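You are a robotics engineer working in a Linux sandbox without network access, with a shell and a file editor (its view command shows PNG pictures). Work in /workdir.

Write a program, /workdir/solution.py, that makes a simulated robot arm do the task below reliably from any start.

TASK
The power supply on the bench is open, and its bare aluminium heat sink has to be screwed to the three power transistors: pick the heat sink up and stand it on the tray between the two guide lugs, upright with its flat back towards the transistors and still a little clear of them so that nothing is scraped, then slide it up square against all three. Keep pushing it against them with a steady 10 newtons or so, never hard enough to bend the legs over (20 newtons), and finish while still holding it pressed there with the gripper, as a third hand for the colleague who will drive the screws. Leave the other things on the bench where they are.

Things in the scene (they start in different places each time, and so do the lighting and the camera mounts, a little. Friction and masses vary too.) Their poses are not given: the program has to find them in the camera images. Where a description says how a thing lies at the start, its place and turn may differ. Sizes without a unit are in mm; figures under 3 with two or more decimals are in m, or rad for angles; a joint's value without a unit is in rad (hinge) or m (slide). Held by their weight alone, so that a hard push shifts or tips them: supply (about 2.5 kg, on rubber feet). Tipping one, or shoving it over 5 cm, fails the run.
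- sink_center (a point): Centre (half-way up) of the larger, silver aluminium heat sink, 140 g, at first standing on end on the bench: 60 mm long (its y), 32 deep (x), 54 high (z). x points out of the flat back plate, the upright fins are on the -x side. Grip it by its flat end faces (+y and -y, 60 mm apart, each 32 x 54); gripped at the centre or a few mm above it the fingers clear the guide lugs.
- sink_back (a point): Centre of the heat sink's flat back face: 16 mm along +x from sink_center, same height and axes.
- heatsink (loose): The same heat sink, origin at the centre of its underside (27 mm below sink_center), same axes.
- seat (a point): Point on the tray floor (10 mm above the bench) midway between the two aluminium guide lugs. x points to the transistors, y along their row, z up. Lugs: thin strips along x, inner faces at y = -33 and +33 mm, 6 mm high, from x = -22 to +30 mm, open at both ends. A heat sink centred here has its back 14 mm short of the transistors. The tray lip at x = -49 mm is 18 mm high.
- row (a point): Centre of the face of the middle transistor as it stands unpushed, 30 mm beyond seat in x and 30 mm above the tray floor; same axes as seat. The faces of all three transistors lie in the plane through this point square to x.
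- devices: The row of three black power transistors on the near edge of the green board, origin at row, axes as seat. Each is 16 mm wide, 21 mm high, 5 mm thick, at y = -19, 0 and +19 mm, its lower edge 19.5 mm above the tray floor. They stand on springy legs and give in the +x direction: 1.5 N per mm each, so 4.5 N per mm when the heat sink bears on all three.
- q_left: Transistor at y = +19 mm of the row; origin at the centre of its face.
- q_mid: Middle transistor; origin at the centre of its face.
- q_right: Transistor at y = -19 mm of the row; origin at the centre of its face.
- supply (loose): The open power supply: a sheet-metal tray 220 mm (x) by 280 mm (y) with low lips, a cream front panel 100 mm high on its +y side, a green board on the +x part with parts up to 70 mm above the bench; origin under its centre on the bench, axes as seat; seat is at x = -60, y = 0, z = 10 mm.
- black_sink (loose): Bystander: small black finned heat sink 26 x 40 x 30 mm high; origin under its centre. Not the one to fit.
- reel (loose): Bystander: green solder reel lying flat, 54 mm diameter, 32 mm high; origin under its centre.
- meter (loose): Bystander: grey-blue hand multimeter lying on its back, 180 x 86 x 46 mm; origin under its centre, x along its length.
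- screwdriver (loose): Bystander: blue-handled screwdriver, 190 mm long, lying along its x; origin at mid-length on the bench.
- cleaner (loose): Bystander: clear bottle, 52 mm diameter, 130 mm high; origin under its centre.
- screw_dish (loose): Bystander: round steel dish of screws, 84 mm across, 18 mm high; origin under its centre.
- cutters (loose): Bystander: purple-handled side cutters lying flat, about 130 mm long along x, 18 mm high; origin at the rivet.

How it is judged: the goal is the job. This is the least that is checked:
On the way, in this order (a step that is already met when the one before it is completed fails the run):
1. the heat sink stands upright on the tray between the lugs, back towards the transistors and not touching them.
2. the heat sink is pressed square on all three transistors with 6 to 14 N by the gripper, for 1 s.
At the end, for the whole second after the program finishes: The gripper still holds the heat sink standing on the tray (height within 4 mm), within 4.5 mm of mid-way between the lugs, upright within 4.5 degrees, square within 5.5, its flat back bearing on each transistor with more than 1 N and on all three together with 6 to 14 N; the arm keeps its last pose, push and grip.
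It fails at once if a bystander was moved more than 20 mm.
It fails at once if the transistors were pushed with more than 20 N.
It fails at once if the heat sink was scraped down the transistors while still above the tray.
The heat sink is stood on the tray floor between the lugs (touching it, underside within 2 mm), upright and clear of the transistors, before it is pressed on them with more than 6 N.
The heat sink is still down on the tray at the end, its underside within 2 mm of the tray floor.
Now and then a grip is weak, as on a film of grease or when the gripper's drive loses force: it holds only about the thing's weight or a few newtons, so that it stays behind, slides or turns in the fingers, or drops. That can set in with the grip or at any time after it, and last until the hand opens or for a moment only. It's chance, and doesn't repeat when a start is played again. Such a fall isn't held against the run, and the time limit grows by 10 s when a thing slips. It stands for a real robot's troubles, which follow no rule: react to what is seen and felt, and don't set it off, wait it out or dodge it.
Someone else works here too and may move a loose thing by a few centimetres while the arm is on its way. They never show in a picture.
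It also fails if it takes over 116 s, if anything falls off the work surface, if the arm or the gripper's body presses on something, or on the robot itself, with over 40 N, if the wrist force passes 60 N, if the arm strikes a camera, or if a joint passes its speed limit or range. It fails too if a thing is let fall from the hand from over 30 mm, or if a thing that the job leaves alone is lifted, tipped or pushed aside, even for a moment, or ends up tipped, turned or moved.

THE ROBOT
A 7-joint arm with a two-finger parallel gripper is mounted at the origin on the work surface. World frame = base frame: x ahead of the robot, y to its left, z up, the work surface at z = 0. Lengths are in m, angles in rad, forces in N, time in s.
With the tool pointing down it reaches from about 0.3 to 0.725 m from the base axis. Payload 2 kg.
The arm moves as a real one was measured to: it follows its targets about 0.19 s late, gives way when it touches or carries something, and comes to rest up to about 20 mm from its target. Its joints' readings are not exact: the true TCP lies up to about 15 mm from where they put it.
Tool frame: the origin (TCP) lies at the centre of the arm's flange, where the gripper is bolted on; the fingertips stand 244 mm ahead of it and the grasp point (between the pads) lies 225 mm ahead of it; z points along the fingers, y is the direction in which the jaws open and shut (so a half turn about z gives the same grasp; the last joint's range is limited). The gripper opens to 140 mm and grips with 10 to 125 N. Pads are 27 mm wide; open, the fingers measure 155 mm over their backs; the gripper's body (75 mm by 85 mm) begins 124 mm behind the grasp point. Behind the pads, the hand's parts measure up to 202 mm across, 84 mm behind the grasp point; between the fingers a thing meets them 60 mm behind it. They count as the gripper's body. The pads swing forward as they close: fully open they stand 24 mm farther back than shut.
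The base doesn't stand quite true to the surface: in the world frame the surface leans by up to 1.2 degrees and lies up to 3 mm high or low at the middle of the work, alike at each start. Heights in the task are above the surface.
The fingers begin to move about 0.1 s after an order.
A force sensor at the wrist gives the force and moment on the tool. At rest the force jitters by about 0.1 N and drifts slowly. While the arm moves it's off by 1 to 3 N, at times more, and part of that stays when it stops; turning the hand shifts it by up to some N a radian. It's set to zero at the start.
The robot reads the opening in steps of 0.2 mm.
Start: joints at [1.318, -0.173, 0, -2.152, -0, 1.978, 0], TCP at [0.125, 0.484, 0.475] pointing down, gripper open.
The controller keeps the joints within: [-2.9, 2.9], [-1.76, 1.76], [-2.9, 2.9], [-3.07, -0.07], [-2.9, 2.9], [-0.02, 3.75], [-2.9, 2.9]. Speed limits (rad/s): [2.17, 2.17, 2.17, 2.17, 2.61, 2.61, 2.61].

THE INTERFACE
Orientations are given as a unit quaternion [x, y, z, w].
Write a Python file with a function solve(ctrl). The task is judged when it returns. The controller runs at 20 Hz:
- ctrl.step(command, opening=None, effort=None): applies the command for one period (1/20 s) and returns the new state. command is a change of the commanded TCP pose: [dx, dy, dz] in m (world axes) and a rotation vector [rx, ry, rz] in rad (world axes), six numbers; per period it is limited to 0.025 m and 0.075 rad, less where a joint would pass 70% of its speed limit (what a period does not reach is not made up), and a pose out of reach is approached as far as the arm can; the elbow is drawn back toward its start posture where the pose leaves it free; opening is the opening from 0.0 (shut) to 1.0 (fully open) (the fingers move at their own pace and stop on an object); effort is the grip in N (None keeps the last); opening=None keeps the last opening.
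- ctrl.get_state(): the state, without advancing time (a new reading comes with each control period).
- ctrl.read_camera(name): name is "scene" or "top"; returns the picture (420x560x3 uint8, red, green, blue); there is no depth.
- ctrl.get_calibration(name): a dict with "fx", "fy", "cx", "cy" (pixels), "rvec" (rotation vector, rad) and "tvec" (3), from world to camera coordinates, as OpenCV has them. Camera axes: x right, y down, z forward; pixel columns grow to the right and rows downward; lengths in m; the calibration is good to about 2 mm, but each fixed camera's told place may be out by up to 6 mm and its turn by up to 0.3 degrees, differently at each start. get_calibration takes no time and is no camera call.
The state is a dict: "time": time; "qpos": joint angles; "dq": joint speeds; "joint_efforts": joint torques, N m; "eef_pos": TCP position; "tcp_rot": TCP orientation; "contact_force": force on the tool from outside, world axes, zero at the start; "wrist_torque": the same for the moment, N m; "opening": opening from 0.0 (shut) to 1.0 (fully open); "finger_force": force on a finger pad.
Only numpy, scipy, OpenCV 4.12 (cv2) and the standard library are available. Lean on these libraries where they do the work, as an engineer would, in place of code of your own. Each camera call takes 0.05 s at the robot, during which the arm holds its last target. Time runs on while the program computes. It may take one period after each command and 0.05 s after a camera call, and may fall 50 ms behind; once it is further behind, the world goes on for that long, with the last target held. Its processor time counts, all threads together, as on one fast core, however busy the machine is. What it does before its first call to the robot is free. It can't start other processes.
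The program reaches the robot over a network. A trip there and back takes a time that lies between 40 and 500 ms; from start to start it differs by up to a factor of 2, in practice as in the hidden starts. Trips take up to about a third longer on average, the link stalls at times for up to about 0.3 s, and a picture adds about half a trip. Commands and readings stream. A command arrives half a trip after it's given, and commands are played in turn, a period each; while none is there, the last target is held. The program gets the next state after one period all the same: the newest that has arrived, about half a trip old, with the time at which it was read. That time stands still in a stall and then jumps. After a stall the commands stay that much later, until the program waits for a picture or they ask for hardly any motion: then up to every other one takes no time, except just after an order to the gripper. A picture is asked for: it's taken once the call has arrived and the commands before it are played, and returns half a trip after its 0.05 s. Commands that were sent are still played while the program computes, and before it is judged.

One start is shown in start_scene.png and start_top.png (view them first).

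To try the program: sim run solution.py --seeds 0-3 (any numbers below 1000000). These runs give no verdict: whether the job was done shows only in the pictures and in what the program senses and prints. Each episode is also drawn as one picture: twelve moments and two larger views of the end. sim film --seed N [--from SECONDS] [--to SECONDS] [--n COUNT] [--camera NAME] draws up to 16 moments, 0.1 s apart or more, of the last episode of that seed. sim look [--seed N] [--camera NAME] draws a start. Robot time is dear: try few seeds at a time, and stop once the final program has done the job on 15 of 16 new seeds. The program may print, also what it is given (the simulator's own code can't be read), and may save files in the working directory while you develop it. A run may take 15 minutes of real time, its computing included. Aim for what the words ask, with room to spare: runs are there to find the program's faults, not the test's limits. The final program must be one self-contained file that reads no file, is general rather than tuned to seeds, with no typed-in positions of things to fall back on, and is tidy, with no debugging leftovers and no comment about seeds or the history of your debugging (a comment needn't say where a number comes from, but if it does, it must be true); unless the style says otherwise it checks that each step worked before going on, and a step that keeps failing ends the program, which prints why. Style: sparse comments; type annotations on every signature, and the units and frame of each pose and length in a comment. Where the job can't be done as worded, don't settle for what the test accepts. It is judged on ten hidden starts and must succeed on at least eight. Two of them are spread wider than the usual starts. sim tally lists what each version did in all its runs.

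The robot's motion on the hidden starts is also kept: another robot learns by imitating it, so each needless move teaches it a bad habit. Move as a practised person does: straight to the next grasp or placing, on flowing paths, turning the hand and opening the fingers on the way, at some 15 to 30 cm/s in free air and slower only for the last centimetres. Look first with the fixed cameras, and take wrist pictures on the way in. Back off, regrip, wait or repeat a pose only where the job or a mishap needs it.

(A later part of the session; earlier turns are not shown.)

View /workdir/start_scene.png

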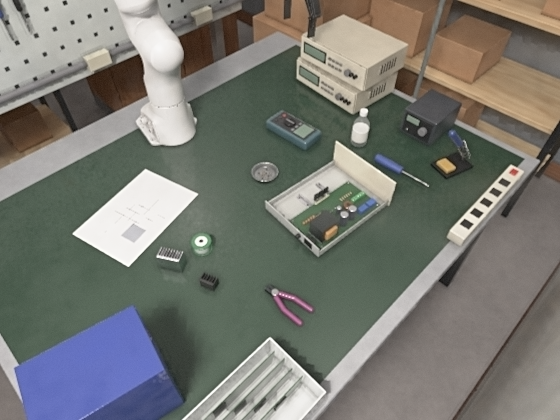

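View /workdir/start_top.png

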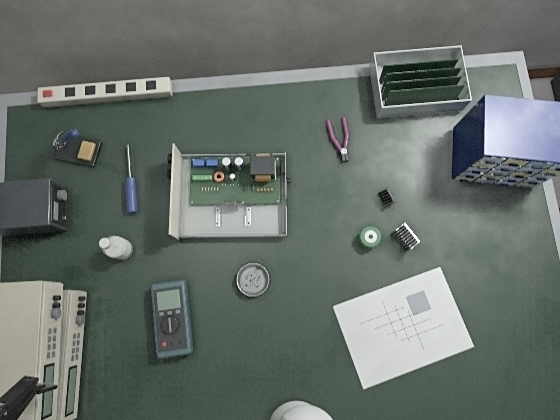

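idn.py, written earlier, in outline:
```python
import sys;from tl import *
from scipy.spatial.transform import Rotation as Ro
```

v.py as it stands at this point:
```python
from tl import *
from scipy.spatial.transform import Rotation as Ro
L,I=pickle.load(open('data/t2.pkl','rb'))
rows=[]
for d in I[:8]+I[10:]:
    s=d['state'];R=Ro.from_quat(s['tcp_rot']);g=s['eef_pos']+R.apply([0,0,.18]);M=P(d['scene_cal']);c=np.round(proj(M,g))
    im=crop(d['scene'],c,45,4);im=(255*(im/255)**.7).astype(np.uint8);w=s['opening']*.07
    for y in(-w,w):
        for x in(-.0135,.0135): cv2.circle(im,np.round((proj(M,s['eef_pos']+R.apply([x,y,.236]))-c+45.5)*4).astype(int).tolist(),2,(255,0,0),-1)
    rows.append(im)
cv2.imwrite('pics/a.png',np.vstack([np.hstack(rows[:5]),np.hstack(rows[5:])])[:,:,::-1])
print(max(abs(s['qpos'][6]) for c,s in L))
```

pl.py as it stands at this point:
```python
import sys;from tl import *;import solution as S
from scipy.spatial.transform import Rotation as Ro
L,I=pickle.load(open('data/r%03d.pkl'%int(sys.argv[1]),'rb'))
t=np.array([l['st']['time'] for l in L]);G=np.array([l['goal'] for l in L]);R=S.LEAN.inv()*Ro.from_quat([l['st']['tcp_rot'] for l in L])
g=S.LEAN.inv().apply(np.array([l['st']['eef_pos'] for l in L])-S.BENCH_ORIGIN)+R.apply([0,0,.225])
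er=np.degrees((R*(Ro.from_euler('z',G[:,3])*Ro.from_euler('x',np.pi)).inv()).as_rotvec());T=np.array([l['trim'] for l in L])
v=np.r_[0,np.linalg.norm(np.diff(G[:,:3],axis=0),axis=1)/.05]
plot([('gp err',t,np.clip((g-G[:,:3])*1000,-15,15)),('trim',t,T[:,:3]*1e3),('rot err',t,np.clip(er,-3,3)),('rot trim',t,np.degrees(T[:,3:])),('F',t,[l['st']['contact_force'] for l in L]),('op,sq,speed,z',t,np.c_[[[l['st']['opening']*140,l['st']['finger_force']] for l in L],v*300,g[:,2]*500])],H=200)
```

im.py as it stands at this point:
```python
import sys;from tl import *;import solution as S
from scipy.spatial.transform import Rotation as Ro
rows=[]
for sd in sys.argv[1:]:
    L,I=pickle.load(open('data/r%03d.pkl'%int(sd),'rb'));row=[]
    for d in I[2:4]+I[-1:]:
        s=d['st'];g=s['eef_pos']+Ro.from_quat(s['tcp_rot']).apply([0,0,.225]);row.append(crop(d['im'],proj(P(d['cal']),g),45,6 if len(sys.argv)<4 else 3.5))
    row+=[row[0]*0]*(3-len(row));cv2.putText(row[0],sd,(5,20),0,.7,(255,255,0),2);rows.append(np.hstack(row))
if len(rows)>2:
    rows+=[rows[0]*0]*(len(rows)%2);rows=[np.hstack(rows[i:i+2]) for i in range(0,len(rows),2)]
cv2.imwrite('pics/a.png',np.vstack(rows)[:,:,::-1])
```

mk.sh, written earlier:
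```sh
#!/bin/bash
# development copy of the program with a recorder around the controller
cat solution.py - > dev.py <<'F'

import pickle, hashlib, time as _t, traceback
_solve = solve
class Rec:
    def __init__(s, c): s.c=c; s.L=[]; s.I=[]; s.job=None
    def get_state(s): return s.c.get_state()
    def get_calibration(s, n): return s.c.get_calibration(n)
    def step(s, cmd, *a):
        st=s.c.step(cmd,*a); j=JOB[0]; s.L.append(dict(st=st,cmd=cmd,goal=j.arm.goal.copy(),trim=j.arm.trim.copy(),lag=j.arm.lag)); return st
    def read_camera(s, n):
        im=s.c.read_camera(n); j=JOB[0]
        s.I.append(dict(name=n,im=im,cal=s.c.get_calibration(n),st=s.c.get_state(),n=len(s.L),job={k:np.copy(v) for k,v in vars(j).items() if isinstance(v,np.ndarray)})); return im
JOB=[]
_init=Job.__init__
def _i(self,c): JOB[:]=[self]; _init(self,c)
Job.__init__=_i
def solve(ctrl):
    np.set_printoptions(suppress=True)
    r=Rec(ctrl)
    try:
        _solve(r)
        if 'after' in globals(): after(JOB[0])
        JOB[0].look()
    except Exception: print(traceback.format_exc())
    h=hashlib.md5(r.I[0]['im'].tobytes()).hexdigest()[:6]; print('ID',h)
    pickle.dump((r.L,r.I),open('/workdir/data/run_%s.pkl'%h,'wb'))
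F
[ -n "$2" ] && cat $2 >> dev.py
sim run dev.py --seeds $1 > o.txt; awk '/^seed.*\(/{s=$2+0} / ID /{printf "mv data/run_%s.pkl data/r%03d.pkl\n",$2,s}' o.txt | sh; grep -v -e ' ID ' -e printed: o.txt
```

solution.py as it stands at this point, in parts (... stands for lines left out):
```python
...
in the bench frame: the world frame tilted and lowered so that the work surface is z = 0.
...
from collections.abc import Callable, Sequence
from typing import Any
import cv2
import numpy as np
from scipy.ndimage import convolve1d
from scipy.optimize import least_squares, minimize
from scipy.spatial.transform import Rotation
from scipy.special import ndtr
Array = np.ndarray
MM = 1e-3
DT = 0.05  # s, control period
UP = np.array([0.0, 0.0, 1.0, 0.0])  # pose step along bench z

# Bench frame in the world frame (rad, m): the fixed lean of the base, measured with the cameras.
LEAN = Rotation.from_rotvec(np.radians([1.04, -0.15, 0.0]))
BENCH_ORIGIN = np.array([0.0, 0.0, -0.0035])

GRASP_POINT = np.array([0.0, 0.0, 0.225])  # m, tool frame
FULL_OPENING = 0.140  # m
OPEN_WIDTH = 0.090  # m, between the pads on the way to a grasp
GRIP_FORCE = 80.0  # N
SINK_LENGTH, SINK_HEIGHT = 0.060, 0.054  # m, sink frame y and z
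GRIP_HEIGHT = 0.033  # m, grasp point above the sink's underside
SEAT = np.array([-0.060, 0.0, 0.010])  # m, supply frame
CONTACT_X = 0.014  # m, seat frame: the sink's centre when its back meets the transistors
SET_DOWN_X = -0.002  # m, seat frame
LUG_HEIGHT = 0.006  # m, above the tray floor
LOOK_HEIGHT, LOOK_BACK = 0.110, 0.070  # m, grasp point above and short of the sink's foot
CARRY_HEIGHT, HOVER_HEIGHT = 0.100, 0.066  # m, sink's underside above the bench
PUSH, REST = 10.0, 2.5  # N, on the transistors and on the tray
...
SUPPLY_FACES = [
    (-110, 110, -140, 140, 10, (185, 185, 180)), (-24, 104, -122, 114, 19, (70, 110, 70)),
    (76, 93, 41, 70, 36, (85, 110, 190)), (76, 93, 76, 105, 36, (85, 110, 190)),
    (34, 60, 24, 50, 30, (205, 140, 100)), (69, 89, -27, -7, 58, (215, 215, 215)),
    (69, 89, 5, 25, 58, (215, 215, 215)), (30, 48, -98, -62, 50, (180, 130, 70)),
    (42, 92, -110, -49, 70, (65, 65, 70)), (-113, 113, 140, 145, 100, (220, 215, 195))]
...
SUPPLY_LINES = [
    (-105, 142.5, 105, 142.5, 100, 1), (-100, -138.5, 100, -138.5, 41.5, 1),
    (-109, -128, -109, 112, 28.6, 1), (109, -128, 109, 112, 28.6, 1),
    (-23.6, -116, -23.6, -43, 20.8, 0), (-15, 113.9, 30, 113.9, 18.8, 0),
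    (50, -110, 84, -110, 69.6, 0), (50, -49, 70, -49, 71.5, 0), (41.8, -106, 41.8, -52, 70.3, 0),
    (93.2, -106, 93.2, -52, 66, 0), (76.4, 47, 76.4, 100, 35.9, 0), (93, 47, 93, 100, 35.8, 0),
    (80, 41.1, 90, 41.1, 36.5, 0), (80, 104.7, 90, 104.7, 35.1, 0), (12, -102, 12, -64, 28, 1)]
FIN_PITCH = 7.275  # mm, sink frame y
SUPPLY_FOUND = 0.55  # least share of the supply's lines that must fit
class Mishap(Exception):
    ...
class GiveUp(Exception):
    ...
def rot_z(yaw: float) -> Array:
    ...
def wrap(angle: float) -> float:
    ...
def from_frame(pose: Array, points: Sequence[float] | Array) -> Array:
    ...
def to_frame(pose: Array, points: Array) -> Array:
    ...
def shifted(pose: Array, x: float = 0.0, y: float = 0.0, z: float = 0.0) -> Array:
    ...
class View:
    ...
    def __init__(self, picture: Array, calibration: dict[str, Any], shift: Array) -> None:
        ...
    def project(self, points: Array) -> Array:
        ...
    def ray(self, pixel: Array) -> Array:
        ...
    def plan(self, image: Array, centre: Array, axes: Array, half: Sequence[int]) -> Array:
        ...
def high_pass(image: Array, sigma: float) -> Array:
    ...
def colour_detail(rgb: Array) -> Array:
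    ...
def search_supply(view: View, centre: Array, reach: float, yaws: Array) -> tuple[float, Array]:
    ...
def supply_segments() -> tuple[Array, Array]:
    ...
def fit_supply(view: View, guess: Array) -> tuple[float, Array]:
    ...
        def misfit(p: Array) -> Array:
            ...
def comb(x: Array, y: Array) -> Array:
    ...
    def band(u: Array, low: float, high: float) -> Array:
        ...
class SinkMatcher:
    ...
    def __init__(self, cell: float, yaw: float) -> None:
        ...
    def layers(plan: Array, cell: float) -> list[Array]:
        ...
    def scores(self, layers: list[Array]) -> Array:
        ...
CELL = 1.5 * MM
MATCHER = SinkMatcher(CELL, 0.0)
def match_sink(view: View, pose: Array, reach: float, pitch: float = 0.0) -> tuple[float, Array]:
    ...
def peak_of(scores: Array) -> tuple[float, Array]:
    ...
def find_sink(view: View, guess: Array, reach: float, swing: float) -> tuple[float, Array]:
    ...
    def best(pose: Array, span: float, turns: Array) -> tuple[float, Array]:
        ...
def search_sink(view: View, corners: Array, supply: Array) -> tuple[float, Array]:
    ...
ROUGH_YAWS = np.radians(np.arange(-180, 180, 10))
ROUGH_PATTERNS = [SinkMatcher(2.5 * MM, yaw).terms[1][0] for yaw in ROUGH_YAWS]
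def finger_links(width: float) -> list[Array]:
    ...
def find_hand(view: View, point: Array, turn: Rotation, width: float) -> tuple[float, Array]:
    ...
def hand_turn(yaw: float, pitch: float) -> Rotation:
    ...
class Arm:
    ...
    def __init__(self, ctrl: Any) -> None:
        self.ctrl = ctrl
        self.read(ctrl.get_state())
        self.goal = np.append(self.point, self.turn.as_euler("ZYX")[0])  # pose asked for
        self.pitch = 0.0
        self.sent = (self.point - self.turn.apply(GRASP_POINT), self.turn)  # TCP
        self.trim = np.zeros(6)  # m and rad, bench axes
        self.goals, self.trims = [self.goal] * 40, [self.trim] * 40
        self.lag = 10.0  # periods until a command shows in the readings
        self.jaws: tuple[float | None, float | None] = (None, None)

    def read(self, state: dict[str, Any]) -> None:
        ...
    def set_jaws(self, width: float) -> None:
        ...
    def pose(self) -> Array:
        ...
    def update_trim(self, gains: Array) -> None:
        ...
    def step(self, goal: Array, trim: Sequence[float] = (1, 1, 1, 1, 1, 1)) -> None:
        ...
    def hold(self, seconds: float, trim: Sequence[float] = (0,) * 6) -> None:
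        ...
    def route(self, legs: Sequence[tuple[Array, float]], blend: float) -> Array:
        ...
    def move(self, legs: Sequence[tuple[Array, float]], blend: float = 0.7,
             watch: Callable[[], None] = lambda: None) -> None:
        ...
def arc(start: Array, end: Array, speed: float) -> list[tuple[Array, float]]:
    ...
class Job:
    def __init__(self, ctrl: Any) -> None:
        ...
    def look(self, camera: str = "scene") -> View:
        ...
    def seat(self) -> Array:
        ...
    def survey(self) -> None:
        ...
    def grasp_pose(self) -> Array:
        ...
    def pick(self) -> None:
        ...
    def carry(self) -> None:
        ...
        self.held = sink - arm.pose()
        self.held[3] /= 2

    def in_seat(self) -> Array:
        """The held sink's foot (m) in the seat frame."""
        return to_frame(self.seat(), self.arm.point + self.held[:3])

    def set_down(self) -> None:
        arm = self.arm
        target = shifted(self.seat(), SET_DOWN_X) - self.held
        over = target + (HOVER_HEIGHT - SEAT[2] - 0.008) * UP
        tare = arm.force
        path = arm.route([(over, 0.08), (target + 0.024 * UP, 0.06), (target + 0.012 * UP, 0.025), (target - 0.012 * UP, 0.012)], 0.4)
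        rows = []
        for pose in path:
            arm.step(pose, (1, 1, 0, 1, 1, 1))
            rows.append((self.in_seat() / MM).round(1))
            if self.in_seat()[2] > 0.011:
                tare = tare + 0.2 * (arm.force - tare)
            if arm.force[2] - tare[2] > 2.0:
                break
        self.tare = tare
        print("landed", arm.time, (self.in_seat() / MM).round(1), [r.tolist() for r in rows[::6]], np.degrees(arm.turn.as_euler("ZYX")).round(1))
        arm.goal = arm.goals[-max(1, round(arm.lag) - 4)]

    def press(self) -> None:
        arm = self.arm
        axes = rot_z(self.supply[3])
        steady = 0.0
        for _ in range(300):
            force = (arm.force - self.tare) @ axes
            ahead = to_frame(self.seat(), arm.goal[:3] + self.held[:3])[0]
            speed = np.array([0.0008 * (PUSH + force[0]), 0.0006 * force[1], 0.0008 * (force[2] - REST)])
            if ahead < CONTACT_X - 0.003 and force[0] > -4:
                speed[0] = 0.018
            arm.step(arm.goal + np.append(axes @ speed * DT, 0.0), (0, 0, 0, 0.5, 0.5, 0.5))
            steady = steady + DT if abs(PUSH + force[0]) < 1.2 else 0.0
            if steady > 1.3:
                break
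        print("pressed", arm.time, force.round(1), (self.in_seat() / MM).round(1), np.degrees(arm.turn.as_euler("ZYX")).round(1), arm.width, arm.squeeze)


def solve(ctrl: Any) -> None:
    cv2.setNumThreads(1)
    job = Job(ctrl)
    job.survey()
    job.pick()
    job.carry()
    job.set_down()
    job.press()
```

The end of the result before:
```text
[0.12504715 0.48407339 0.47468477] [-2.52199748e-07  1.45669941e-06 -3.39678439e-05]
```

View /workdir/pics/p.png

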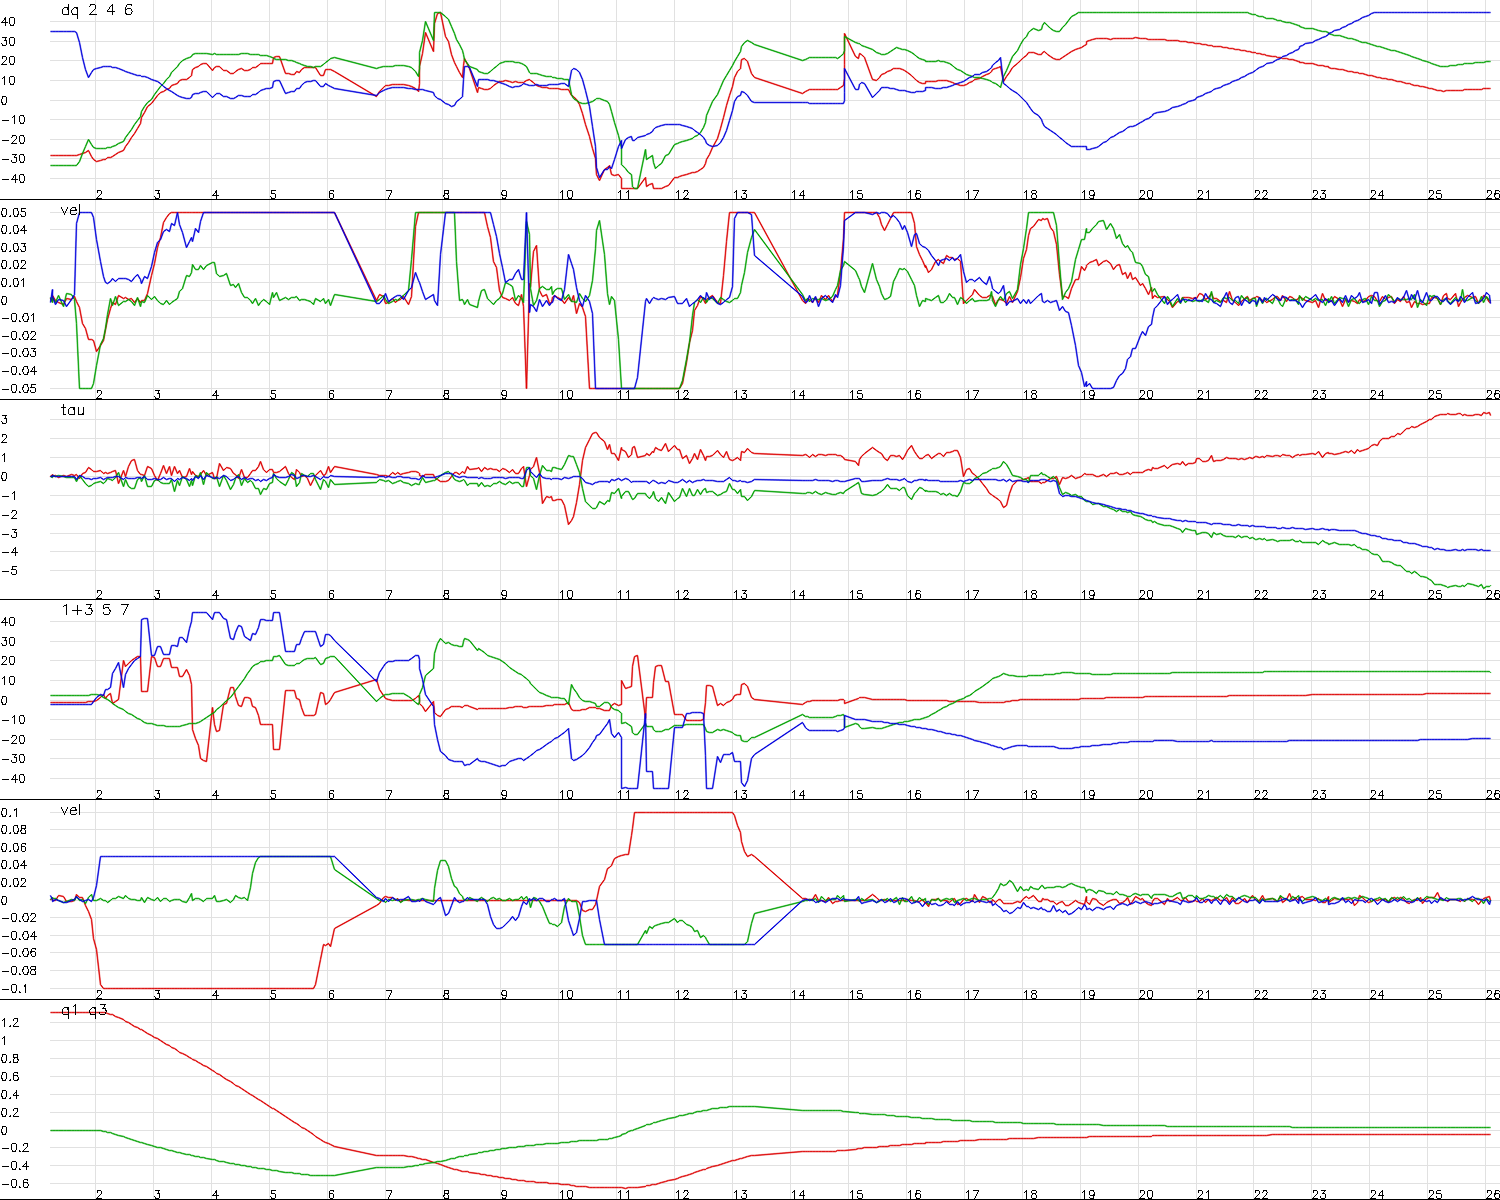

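```bash
cd /workdir; cat > v.py <<'E'
import sys;from idn import *
np.set_printoptions(precision=1,suppress=True,linewidth=190)
for sd in sys.argv[1:]:
  L,I=pickle.load(open('data/r%03d.pkl'%int(sd),'rb'))
  T,_=fk([1.318,-.173,0,-2.152,0,1.978,0]);p=T[:3,3].copy();R=Ro.from_matrix(T[:3,:3]);C=[]
  for l in L: p=p+l['cmd'][:3];R=Ro.from_rotvec(l['cmd'][3:])*R;C.append((p,R))
  for i in range(I[3]['n']+40,len(L),8):
    p,R=C[i-10];s=L[i]['st'];T,J=fk(s['qpos']);Rm=Ro.from_matrix(T[:3,:3]);e=np.r_[p-T[:3,3],(R*Rm.inv()).as_rotvec()]
    print('%.1f'%s['time'],'e',(e[:3]+R.apply([0,0,.225])-Rm.apply([0,0,.225]))*1e3,np.degrees(e[3:]),'F',s['contact_force'],'dq',(np.linalg.pinv(J)@e*1e3)[[1,3,5]],'tau',(J.T@np.r_[s['contact_force'],s['wrist_torque']])[[1,3,5]],'q',((s['qpos']-L[-1]['st']['qpos'])*1e3)[[1,3,5]])
E
python3 v.py 2 3
```

```text
15.4 e [ 6.9 -2.5  1.8] [-1.  -0.9 -0.8] F [-1.  -0.  -1.2] dq [ 3.2  5.2 15. ] tau [ 0.7 -0.9 -0.3] q [-70.6 -66.5   4.4]
15.8 e [ 7.6 -2.6  2.1] [-1.  -0.8 -0.8] F [-1.1 -0.3 -1.2] dq [ 4.7  8.8 11.6] tau [ 0.7 -0.9 -0.3] q [-57.3 -66.5  17.4]
16.2 e [ 7.9 -2.5  2. ] [-0.9 -0.8 -0.8] F [-1.7  0.1  3.3] dq [ 5.6  9.6 12. ] tau [-0.9  0.  -0.4] q [-45.5 -66.5  28.8]
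16.6 e [ 7.7 -2.3 -2.8] [-0.9 -0.6 -0.7] F [-1.8 -0.3  3.1] dq [18.3 11.2 19.7] tau [-0.9  0.  -0.4] q [-44.7 -66.5  32.9]
17.0 e [11.1 -3.   1.3] [-0.8 -0.5 -0.7] F [-1.1 -0.6 -0.3] dq [18.7 27.   1.9] tau [ 0.5 -0.8 -0.4] q [-41.4 -61.8  33.4]
17.4 e [10.7 -3.2  1.5] [-0.8 -0.2 -0.6] F [-1.5 -0.2 -0.3] dq [20.8 32.4 -7.1] tau [ 0.5 -0.9 -0.4] q [-26.1 -41.9  33.4]
17.8 e [10.  -3.2  1.2] [-0.8  0.1 -0.4] F [-3.8 -0.2  2.7] dq [ 22.7  36.1 -14.3] tau [ 0.1 -1.6 -1.4] q [-16.6 -30.   33.4]
18.2 e [12.7 -3.8  0.9] [-0.8  0.1 -0.3] F [-4.5  0.   3.3] dq [ 30.2  45.7 -16.7] tau [ 0.1 -1.9 -1.7] q [-12.9 -23.4  25.6]
18.6 e [14.6 -4.2  1.5] [-0.8 -0.1 -0.2] F [-5.6  0.6  3.5] dq [ 30.9  47.2 -12.7] tau [ 0.3 -2.5 -2. ] q [ -6.7 -11.8  11.1]
18.9 e [16.4 -4.6  2.2] [-0.8 -0.4 -0.1] F [-6.1  0.6  3.3] dq [30.4 47.7 -8.5] tau [ 0.6 -2.9 -2.2] q [-2.9 -4.9  2.5]
19.4 e [17.9 -4.9  3. ] [-0.8 -0.7  0. ] F [-6.7  0.9  3.3] dq [29.3 47.1 -4. ] tau [ 0.8 -3.3 -2.4] q [-1.1 -1.5 -1.4]
19.8 e [19.3 -5.1  3.7] [-0.8 -0.9  0.1] F [-7.1  1.2  2.9] dq [28.8 48.  -1.9] tau [ 1.1 -3.7 -2.6] q [-0.7 -0.9 -1.8]
20.2 e [20.5 -5.4  4.4] [-0.8 -1.1  0.2] F [-7.3  1.2  2.4] dq [28.2 48.3  0.9] tau [ 1.4 -4.  -2.8] q [-0.7 -0.7 -1.8]
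20.6 e [21.6 -5.6  5. ] [-0.7 -1.3  0.3] F [-7.5  1.1  2.1] dq [27.6 48.4  3.6] tau [ 1.7 -4.2 -2.8] q [-0.6 -0.6 -1.8]
21.0 e [22.7 -5.7  5.4] [-0.7 -1.6  0.4] F [-7.5  1.2  1.9] dq [27.1 48.1  6.9] tau [ 1.8 -4.3 -2.9] q [-0.6 -0.5 -1.8]
21.4 e [23.7 -5.9  5.7] [-0.7 -1.8  0.5] F [-7.7  1.3  1.7] dq [26.8 47.7 10.4] tau [ 2.  -4.5 -3. ] q [-0.5 -0.4 -1.8]
21.8 e [24.8 -6.1  6. ] [-0.7 -2.   0.6] F [-7.7  1.3  1.5] dq [26.6 47.3 14.2] tau [ 2.1 -4.6 -3. ] q [-0.5 -0.4 -1.8]
22.2 e [25.8 -6.2  6.2] [-0.7 -2.2  0.7] F [-7.8  1.4  1.3] dq [26.6 46.7 18.1] tau [ 2.2 -4.8 -3.1] q [-0.4 -0.3 -1.8]
22.6 e [26.7 -6.3  6.3] [-0.7 -2.4  0.8] F [-7.8  1.5  1.3] dq [26.6 46.1 22.2] tau [ 2.2 -4.8 -3.1] q [-0.4 -0.2 -1.8]
23.0 e [27.7 -6.5  6.4] [-0.6 -2.6  0.9] F [-7.8  1.3  1.2] dq [26.7 45.4 26.4] tau [ 2.3 -4.8 -3.1] q [-0.4 -0.2 -1.8]
23.4 e [28.7 -6.6  6.5] [-0.6 -2.8  1. ] F [-7.9  1.4  1.1] dq [26.8 44.7 30.7] tau [ 2.4 -4.9 -3.2] q [-0.3 -0.1 -1.8]
23.8 e [29.6 -6.7  6.5] [-0.6 -3.   1.1] F [-7.9  1.5  1.1] dq [26.9 43.9 35.1] tau [ 2.4 -4.9 -3.2] q [-0.3 -0.1 -1.8]
24.1 e [30.5 -6.8  6.6] [-0.6 -3.2  1.2] F [-7.8  1.4  1.1] dq [27.1 43.  39.5] tau [ 2.4 -4.9 -3.2] q [-0.3 -0.  -1.8]
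24.6 e [31.3 -6.8  6.6] [-0.6 -3.4  1.2] F [-8.1  1.4  1.2] dq [27.2 42.1 43.8] tau [ 2.5 -5.1 -3.3] q [-0.2  0.  -1.7]
25.0 e [32.2 -6.9  6.6] [-0.5 -3.5  1.2] F [-8.6  1.4  1.5] dq [27.3 41.2 47.9] tau [ 2.5 -5.3 -3.5] q [-0.2 -0.  -1.3]
25.4 e [32.9 -6.9  6.6] [-0.5 -3.7  1.2] F [-9.1  1.6  1.5] dq [27.2 40.2 51.7] tau [ 2.7 -5.7 -3.7] q [-0.1 -0.  -0.8]
25.8 e [33.4 -7.   6.8] [-0.5 -3.9  1.1] F [-9.6  1.6  1.7] dq [26.7 39.  55.2] tau [ 2.8 -5.9 -3.9] q [-0.1  0.  -0.5]
26.2 e [33.8 -7.1  6.9] [-0.5 -4.   1.1] F [-9.9  1.5  1.9] dq [25.7 37.3 58.7] tau [ 2.9 -6.1 -4. ] q [-0.  -0.  -0.1]
26.6 e [34.2 -7.1  7.2] [-0.5 -4.   1. ] F [-10.1   1.6   1.7] dq [26.  38.4 58. ] tau [ 3.  -6.3 -4.1] q [-0.  0.  0.]
26.9 e [34.5 -7.1  7.4] [-0.4 -4.   1. ] F [-10.2   1.6   1.8] dq [26.1 39.4 57. ] tau [ 3.  -6.3 -4.1] q [-0. -0.  0.]
16.2 e [10.9 -2.1  2.1] [-0.4 -1.   1.2] F [ 0.3 -1.  -1.6] dq [11.8 19.9  9.1] tau [ 0.9 -0.6 -0.2] q [-64.3 -84.6  28. ]
16.6 e [10.2 -1.   1. ] [-0.1 -0.9  1. ] F [-0.3 -0.5 -2. ] dq [12.9 18.6 10.1] tau [ 1.2 -1.  -0.3] q [-57.1 -84.6  37. ]
17.0 e [8.6 0.1 0.4] [ 0.2 -0.9  1. ] F [-1.  -0.6  0.6] dq [ 9.9 12.1 14. ] tau [-0.  -0.3 -0.3] q [-48.9 -84.6  46.2]
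17.4 e [ 6.6  1.7 -4.2] [ 0.6 -0.7  0.8] F [-0.8 -0.2  2.1] dq [16.3  8.3 19.8] tau [-0.9  0.3 -0.2] q [-48.1 -84.5  51.2]
17.8 e [11.2  2.3 -0. ] [ 0.7 -0.6  0.8] F [-0.6 -0.4  2.1] dq [21.1 29.3  1.9] tau [-0.9  0.4 -0.2] q [-47.9 -84.3  52.9]
18.2 e [14.1  2.6  0.5] [ 0.7 -0.3  0.8] F [-0.2 -1.3  0.9] dq [ 31.1  47.7 -11.5] tau [-0.3  0.  -0.2] q [-40.3 -72.8  52.9]
18.6 e [8.9 2.6 0.7] [0.8 0.2 0.8] F [-0.4 -1.1  0.5] dq [ 24.4  41.3 -21.8] tau [ 0.  -0.2 -0.3] q [-24.1 -49.   52.9]
19.0 e [11.   2.8  0.8] [0.8 0.4 0.8] F [-2.7 -1.   2.1] dq [ 31.5  53.4 -29.6] tau [-0.  -1.1 -1.2] q [-20.  -41.3  46.4]
19.4 e [13.4  3.1  1. ] [0.8 0.2 0.8] F [-4.  -1.3  2.4] dq [ 34.9  58.3 -27.5] tau [ 0.1 -1.6 -1.5] q [-12.4 -25.6  27.7]
19.8 e [15.4  3.4  1.3] [ 0.8 -0.3  0.7] F [-4.7 -1.2  2.7] dq [ 33.4  54.8 -16.8] tau [ 0.2 -1.9 -1.8] q [-4.3 -9.2  8.1]
20.2 e [17.   3.5  1.9] [ 0.8 -0.8  0.7] F [-5.6 -1.   3. ] dq [31.2 51.2 -7.4] tau [ 0.3 -2.3 -2.1] q [-0.3 -1.2 -1.2]
20.6 e [18.6  3.6  2.6] [ 0.8 -1.1  0.6] F [-5.8 -1.1  2.7] dq [30.  50.2 -2.3] tau [ 0.6 -2.7 -2.3] q [-0.  -0.4 -2. ]
21.0 e [19.9  3.7  3.4] [ 0.8 -1.4  0.6] F [-6.4 -1.   2.4] dq [28.3 48.5  3.2] tau [ 0.9 -3.1 -2.5] q [-0.  -0.3 -2. ]
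21.4 e [21.1  3.7  4.1] [ 0.8 -1.7  0.7] F [-6.3 -1.4  2.6] dq [26.4 46.4  8.5] tau [ 0.8 -3.  -2.5] q [-0.  -0.2 -2. ]
21.8 e [22.2  3.8  4.8] [ 0.8 -2.   0.7] F [-6.8 -1.3  2.8] dq [24.4 43.9 14.3] tau [ 0.9 -3.2 -2.6] q [-0.  -0.2 -2. ]
22.2 e [23.2  3.9  5.5] [ 0.7 -2.3  0.7] F [-6.7 -1.3  2.6] dq [22.2 41.2 20. ] tau [ 1.  -3.3 -2.7] q [-0.  -0.1 -2. ]
22.6 e [24.3  3.9  6.2] [ 0.7 -2.6  0.7] F [-6.8 -1.3  2.6] dq [19.9 38.3 25.9] tau [ 1.1 -3.4 -2.7] q [ 0.  -0.1 -2. ]
23.0 e [25.2  4.   6.9] [ 0.7 -2.9  0.7] F [-6.9 -1.5  2.4] dq [17.5 35.2 31.8] tau [ 1.2 -3.5 -2.8] q [-0. -0. -2.]
23.4 e [26.1  4.   7.6] [ 0.7 -3.2  0.7] F [-7.  -1.4  2.6] dq [15.1 32.  37.7] tau [ 1.2 -3.5 -2.8] q [-0. -0. -2.]
23.8 e [27.   4.   8.2] [ 0.7 -3.5  0.7] F [-7.4 -1.4  2.5] dq [12.7 28.8 43.6] tau [ 1.3 -3.7 -3. ] q [-0.   0.  -1.9]
24.2 e [27.7  4.   8.9] [ 0.7 -3.7  0.7] F [-8.2 -1.5  1.8] dq [10.2 25.5 49.2] tau [ 2.  -4.5 -3.3] q [-0.   0.  -1.4]
24.6 e [28.3  4.   9.5] [ 0.7 -4.   0.7] F [-8.6 -1.5  1.2] dq [ 7.7 21.9 54.8] tau [ 2.5 -5.  -3.5] q [-0.  -0.  -0.9]
25.0 e [28.7  4.1  9.9] [ 0.7 -4.2  0.6] F [-8.8 -1.3  0.6] dq [ 5.  17.7 60.6] tau [ 3.  -5.5 -3.7] q [-0.   0.  -0.3]
25.4 e [29.   4.1 10.1] [ 0.6 -4.3  0.6] F [-9.3 -1.3  0.4] dq [ 5.  18.2 60.8] tau [ 3.3 -5.8 -3.9] q [-0.   0.  -0.1]
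25.8 e [29.3  4.1 10.2] [ 0.6 -4.3  0.6] F [-9.2 -1.3  0.4] dq [ 5.6 19.4 60.2] tau [ 3.2 -5.8 -3.9] q [-0. -0. -0.]
```

```bash
cd /workdir; python3 - <<'E'
s=open('solution.py').read()
s=s.replace("""        self.trim = np.zeros(6)  # m and rad, bench axes
""","""        tilt = (self.turn * hand_turn(self.goal[3], 0.0).inv()).as_rotvec()
        self.trim = np.append(np.zeros(3), tilt)  # m and rad, bench axes
""")
a=s.index("    def set_down(");b=s.index("def solve(")
s=s[:a]+'''    def set_down(self) -> None:
        arm = self.arm
        target = shifted(self.seat(), SET_DOWN_X) - self.held
        over = target + (HOVER_HEIGHT - SEAT[2] - 0.012) * UP
        tare = arm.force
        path = arm.route([(over, 0.07), (target + 0.020 * UP, 0.05), (target + 0.008 * UP, 0.02),
                          (target - 0.003 * UP, 0.012), (target - 0.016 * UP, 0.006)], 0.4)
        rows = []
        sideways = rot_z(target[3])[:, 1]
        for pose in path:
            before = arm.turn
            arm.step(pose, (1, 1, 0, 0, 0, 0))
            swing = (arm.turn.apply(WRIST_ARM) - before.apply(WRIST_ARM)) @ sideways
            arm.trim = arm.trim - np.append(swing * sideways, np.zeros(3))
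            rows.append((self.in_seat() / MM).round(1))
            if self.in_seat()[2] > 0.014:
                tare = tare + 0.15 * (arm.force - tare)
            if arm.force[2] - tare[2] > 2.0:
                break
        self.tare = tare
        print("landed", arm.time, (self.in_seat() / MM).round(1), [r.tolist() for r in rows[::6]], np.degrees(arm.turn.as_euler("ZYX")).round(1))

    def press(self) -> None:
        arm = self.arm
        axes = rot_z(self.supply[3])
        steady, efforts, peak = 0.0, [0.0] * 30, 0
        travel = CONTACT_X - self.in_seat()[0]
        pitch = arm.pitch
        for _ in range(300):
            force = (arm.force - self.tare) @ axes
            peak = max(peak, -force[0])
            change = np.array([0.0, 0.0006 * force[1], 0.0008 * (force[2] - REST)]) * DT
            if travel > 0 and force[0] > -4:
                change[0], travel = 0.02 * DT, travel - 0.02 * DT
            else:
                under_way = efforts[-1] - efforts[-round(arm.lag) - 1]
                more = np.clip(0.2 * (PUSH + force[0] - 1.1 * under_way), -0.4, 0.4)
                efforts.append(efforts[-1] + more)
                change += GIVE * more
                arm.pitch = pitch + GIVE_PITCH * efforts[-1]
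            arm.step(arm.goal + np.append(axes @ change, 0.0), (0, 0, 0, 0, 0, 0.3))
            steady = steady + DT if abs(PUSH + force[0]) < 1.2 else 0.0
            if steady > 1.3:
                break
        print("pressed", arm.time, force.round(1), round(peak, 1), round(efforts[-1], 1), (self.in_seat() / MM).round(1), np.degrees(arm.turn.as_euler("ZYX")).round(1), arm.width, arm.squeeze)
        self.effort = efforts[-1]


'''+s[b:]
s=s.replace("FULL_OPENING = 0.140  # m\n","""WRIST_ARM = np.array([0.0, 0.0, 0.33])  # m, tool frame: from the wrist's axes to the grasp point
GIVE, GIVE_PITCH = np.array([2.0, 0.0, 0.5]) * MM, -0.007  # m and rad per N of push, seat axes
FULL_OPENING = 0.140  # m
""")
open('solution.py','w').write(s)
E
cat > probe.py <<'E'
def after(j):
    arm=j.arm;axes=rot_z(j.supply[3]);j.look();y0=j.in_seat()[1]
    def go(v,n,stop=None,dp=0):
        for _ in range(n):
            f=(arm.force-j.tare)@axes;arm.pitch+=dp
            arm.step(arm.goal+np.append(axes@(np.array(v)+[0,0,.0008*(f[2]-2.5)*DT]),0),(0,)*6)
            if stop and stop(f): break
    e=j.effort;go(-GIVE*e/20,20,dp=-GIVE_PITCH*e/20);go([-.001,0,0],22);go([0,0,0],14);r=[]
    for sg in(1,-1):
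        go([0,sg*.0004,0],110,lambda f:-sg*f[1]>3.5);r.append(j.in_seat()/MM);go([0,-sg*.0006,0],10)
    print('PROBE',np.round(r,1).tolist(),'gap %.1f centre %.1f'%(r[0][1]-r[1][1],(r[0][1]+r[1][1])/2))
E
./mk.sh 3-6 probe.py; python3 pl.py 3; python3 im.py 3 4 5 6
```

View /workdir/pics/a.png

View /workdir/pics/p.png

```text
seed 3: ran (34.66 s, 0.23 s of it while the program computed)
  peaks (forces smoothed over 0.04 s; joint_speed as a share of its limit): {'wrist_N': 11.24, 'joint_speed': 0.34}; upsets: ['heatsink was moved 25 mm at 5.3 s']
    survey 0.9 1.0 [0.6361 0.0061 0.     0.0408] [ 0.4557 -0.4167  0.     -2.7275] 0.84
    look 6.875 0.46 [0.  5.6 1.3] 0.6 [-8.5 18.9  0.   0. ] 14.315737284494961
    grip 9.5833 [  3.9   1.1   4.5 -12.6] 0.058368 81.84613121338771 [-157.     0.6 -179.9]
    hover 14.15 0.8709677419354839 [-0.4 -0.   0.   2. ] 0.34 [-3.5  2.4  3.6] 0.51 [2.  5.8 0. ] 0.0
    landed 16.8667 [-0.5 -1.8  3.2] [[-13.7, 1.3, 55.6], [-13.7, 1.3, 55.6], [-13.5, 0.9, 55.7], [-12.4, 0.4, 54.8], [-5.8, -0.0, 31.0], [-3.8, 0.6, 23.7], [-2.3, 0.4, 15.2], [-1.2, -1.3, 9.6], [-0.9, -1.3, 6.0], [-0.5, -1.8, 3.2]] [  2.3   0.8 179.7]
    pressed 21.3417 [-10.2  -0.    6. ] 10.2 11.7 [17.7 -2.4  3.3] [  2.5  -0.4 179.3] 0.058368 82.76433790953888
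    PROBE [[2.7, 6.4, 0.3], [-0.6, 0.2, -2.7]] gap 6.2 centre 3.3
seed 4: ran (39.68 s, 0.45 s of it while the program computed)
  peaks (forces smoothed over 0.04 s; joint_speed as a share of its limit): {'wrist_N': 10.21, 'joint_speed': 0.31}
    survey 0.87 0.97 [ 0.7071 -0.0182  0.     -0.2099] [ 0.3754 -0.3308  0.     -2.3785] 0.82
    look 7.0333 0.42 [-4.   5.5  5.1] 0.34 [-2.4 -3.8  0.   0. ] 17.26576088690612
    grip 10.1583 [-0.7  2.7  0.6 -9.4] 0.05289600000000001 80.0473415851593 [-136.8   -0.2  179.7]
    hover 14.5 0.9032258064516129 [ 0.1 -0.1  0.   0.4] 0.35 [-9.5  5.3  7.7] 0.13 [-15.7 -17.6   0. ] 0.0
    landed 17.1667 [-3.9  0.2  5.6] [[-22.5, -20.3, 51.9], [-22.4, -20.6, 51.9], [-22.3, -20.6, 51.9], [-17.9, -16.3, 50.7], [-7.2, -4.9, 42.7], [-6.2, -2.3, 27.4], [-9.3, -3.5, 17.1], [-8.4, -2.8, 11.2], [-6.2, -0.5, 5.7]] [-11.3   0.4 179.5]
    pressed 21.6333 [-9.8 -0.   4.3] 9.8 5.8 [8.  0.6 6. ] [-12.1   0.6 179.5] 0.05289600000000001 84.48503693577777
    PROBE [[-0.3, 36.2, 6.6], [5.2, 11.4, 5.9]] gap 24.8 centre 23.8
seed 5: ran (31.15 s, 0.23 s of it while the program computed)
  peaks (forces smoothed over 0.04 s; joint_speed as a share of its limit): {'wrist_N': 10.02, 'joint_speed': 0.19}
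    survey 0.81 0.94 [ 0.6446  0.0618  0.     -0.1102] [ 0.5164 -0.1878  0.     -0.5036] 0.8
    look 5.825 0.42 [-4.1  3.   4.3] 0.67 [ 0.3 -1.   0.   0. ] 12.37006600871756
    grip 8.6 [ 3.2  1.   1.7 -6.5] 0.058596 80.82273244857788 [ -29.2   -0.2 -179.6]
    hover 12.0083 0.8064516129032258 [ 0.1 -0.1  0.   0.7] 0.46 [-5.7  2.2  4.7] 0.5 [0.3 2.9 0. ] 0.9
    landed 14.475 [-1.5 -0.5  1.7] [[-9.8, -0.0, 53.8], [-9.8, -0.1, 53.8], [-8.8, -0.1, 53.7], [-5.3, -1.3, 38.7], [-4.0, -1.1, 23.9], [-3.0, -0.5, 14.2], [-2.2, -0.4, 9.1], [-1.9, -0.5, 4.9], [-1.5, -0.5, 1.7]] [  -5.4    0.7 -179.9]
    pressed 19.5083 [-9.7 -0.4  3. ] 10.0 12.1 [16.7 -0.   1.8] [ -6.7  -0.6 179.7] 0.058596 82.3593808861915
    PROBE [[10.7, 5.3, 1.2], [8.9, -1.0, 1.3]] gap 6.4 centre 2.1
seed 6: ran (35.84 s, 0.24 s of it while the program computed)
  peaks (forces smoothed over 0.04 s; joint_speed as a share of its limit): {'wrist_N': 11.53, 'joint_speed': 0.2}
    survey 0.87 1.0 [ 0.5033  0.117   0.     -0.0603] [ 0.5183 -0.2292  0.     -0.5736] 0.86
    look 6.6833 0.44 [-1.7  5.5  3.5] 0.54 [-1.7 -0.   0.  15. ] 15.646160241444136
    grip 9.6167 [  3.1   2.5   1.9 -11.7] 0.058596 80.62839007345929 [ -32.7   -0.1 -179.5]
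    hover 13.5417 0.9032258064516129 [ 0.1  0.1  0.  -0.5] 0.33 [-4.  -0.7  2.4] 0.35 [-2.3  6.6  0. ] 0.0
    landed 16.5333 [-2.  -0.2  2.6] [[-11.7, -5.8, 57.9], [-11.7, -5.6, 57.9], [-11.7, -5.6, 57.9], [-8.3, -4.1, 51.1], [-6.6, -1.6, 37.3], [-5.9, 0.6, 25.0], [-4.4, 0.2, 19.0], [-3.4, 0.0, 12.8], [-2.6, -0.4, 7.8], [-2.2, -0.5, 4.6]] [  -2.7    0.5 -179.8]
    pressed 21.3333 [-9.9 -0.1  7. ] 10.1 13.7 [22.9 -0.1 -1.2] [ -3.5  -2.  179.3] 0.058824 81.25051432522014
    PROBE [[7.6, 0.7, -1.6], [5.4, -23.5, -1.4]] gap 24.2 centre -11.4
seed 3 drawn, picture: /workdir/pics/film_32_3.png
seed 4 drawn, picture: /workdir/pics/film_32_4.png
seed 5 drawn, picture: /workdir/pics/film_32_5.png
seed 6 drawn, picture: /workdir/pics/film_32_6.png
4 run
```

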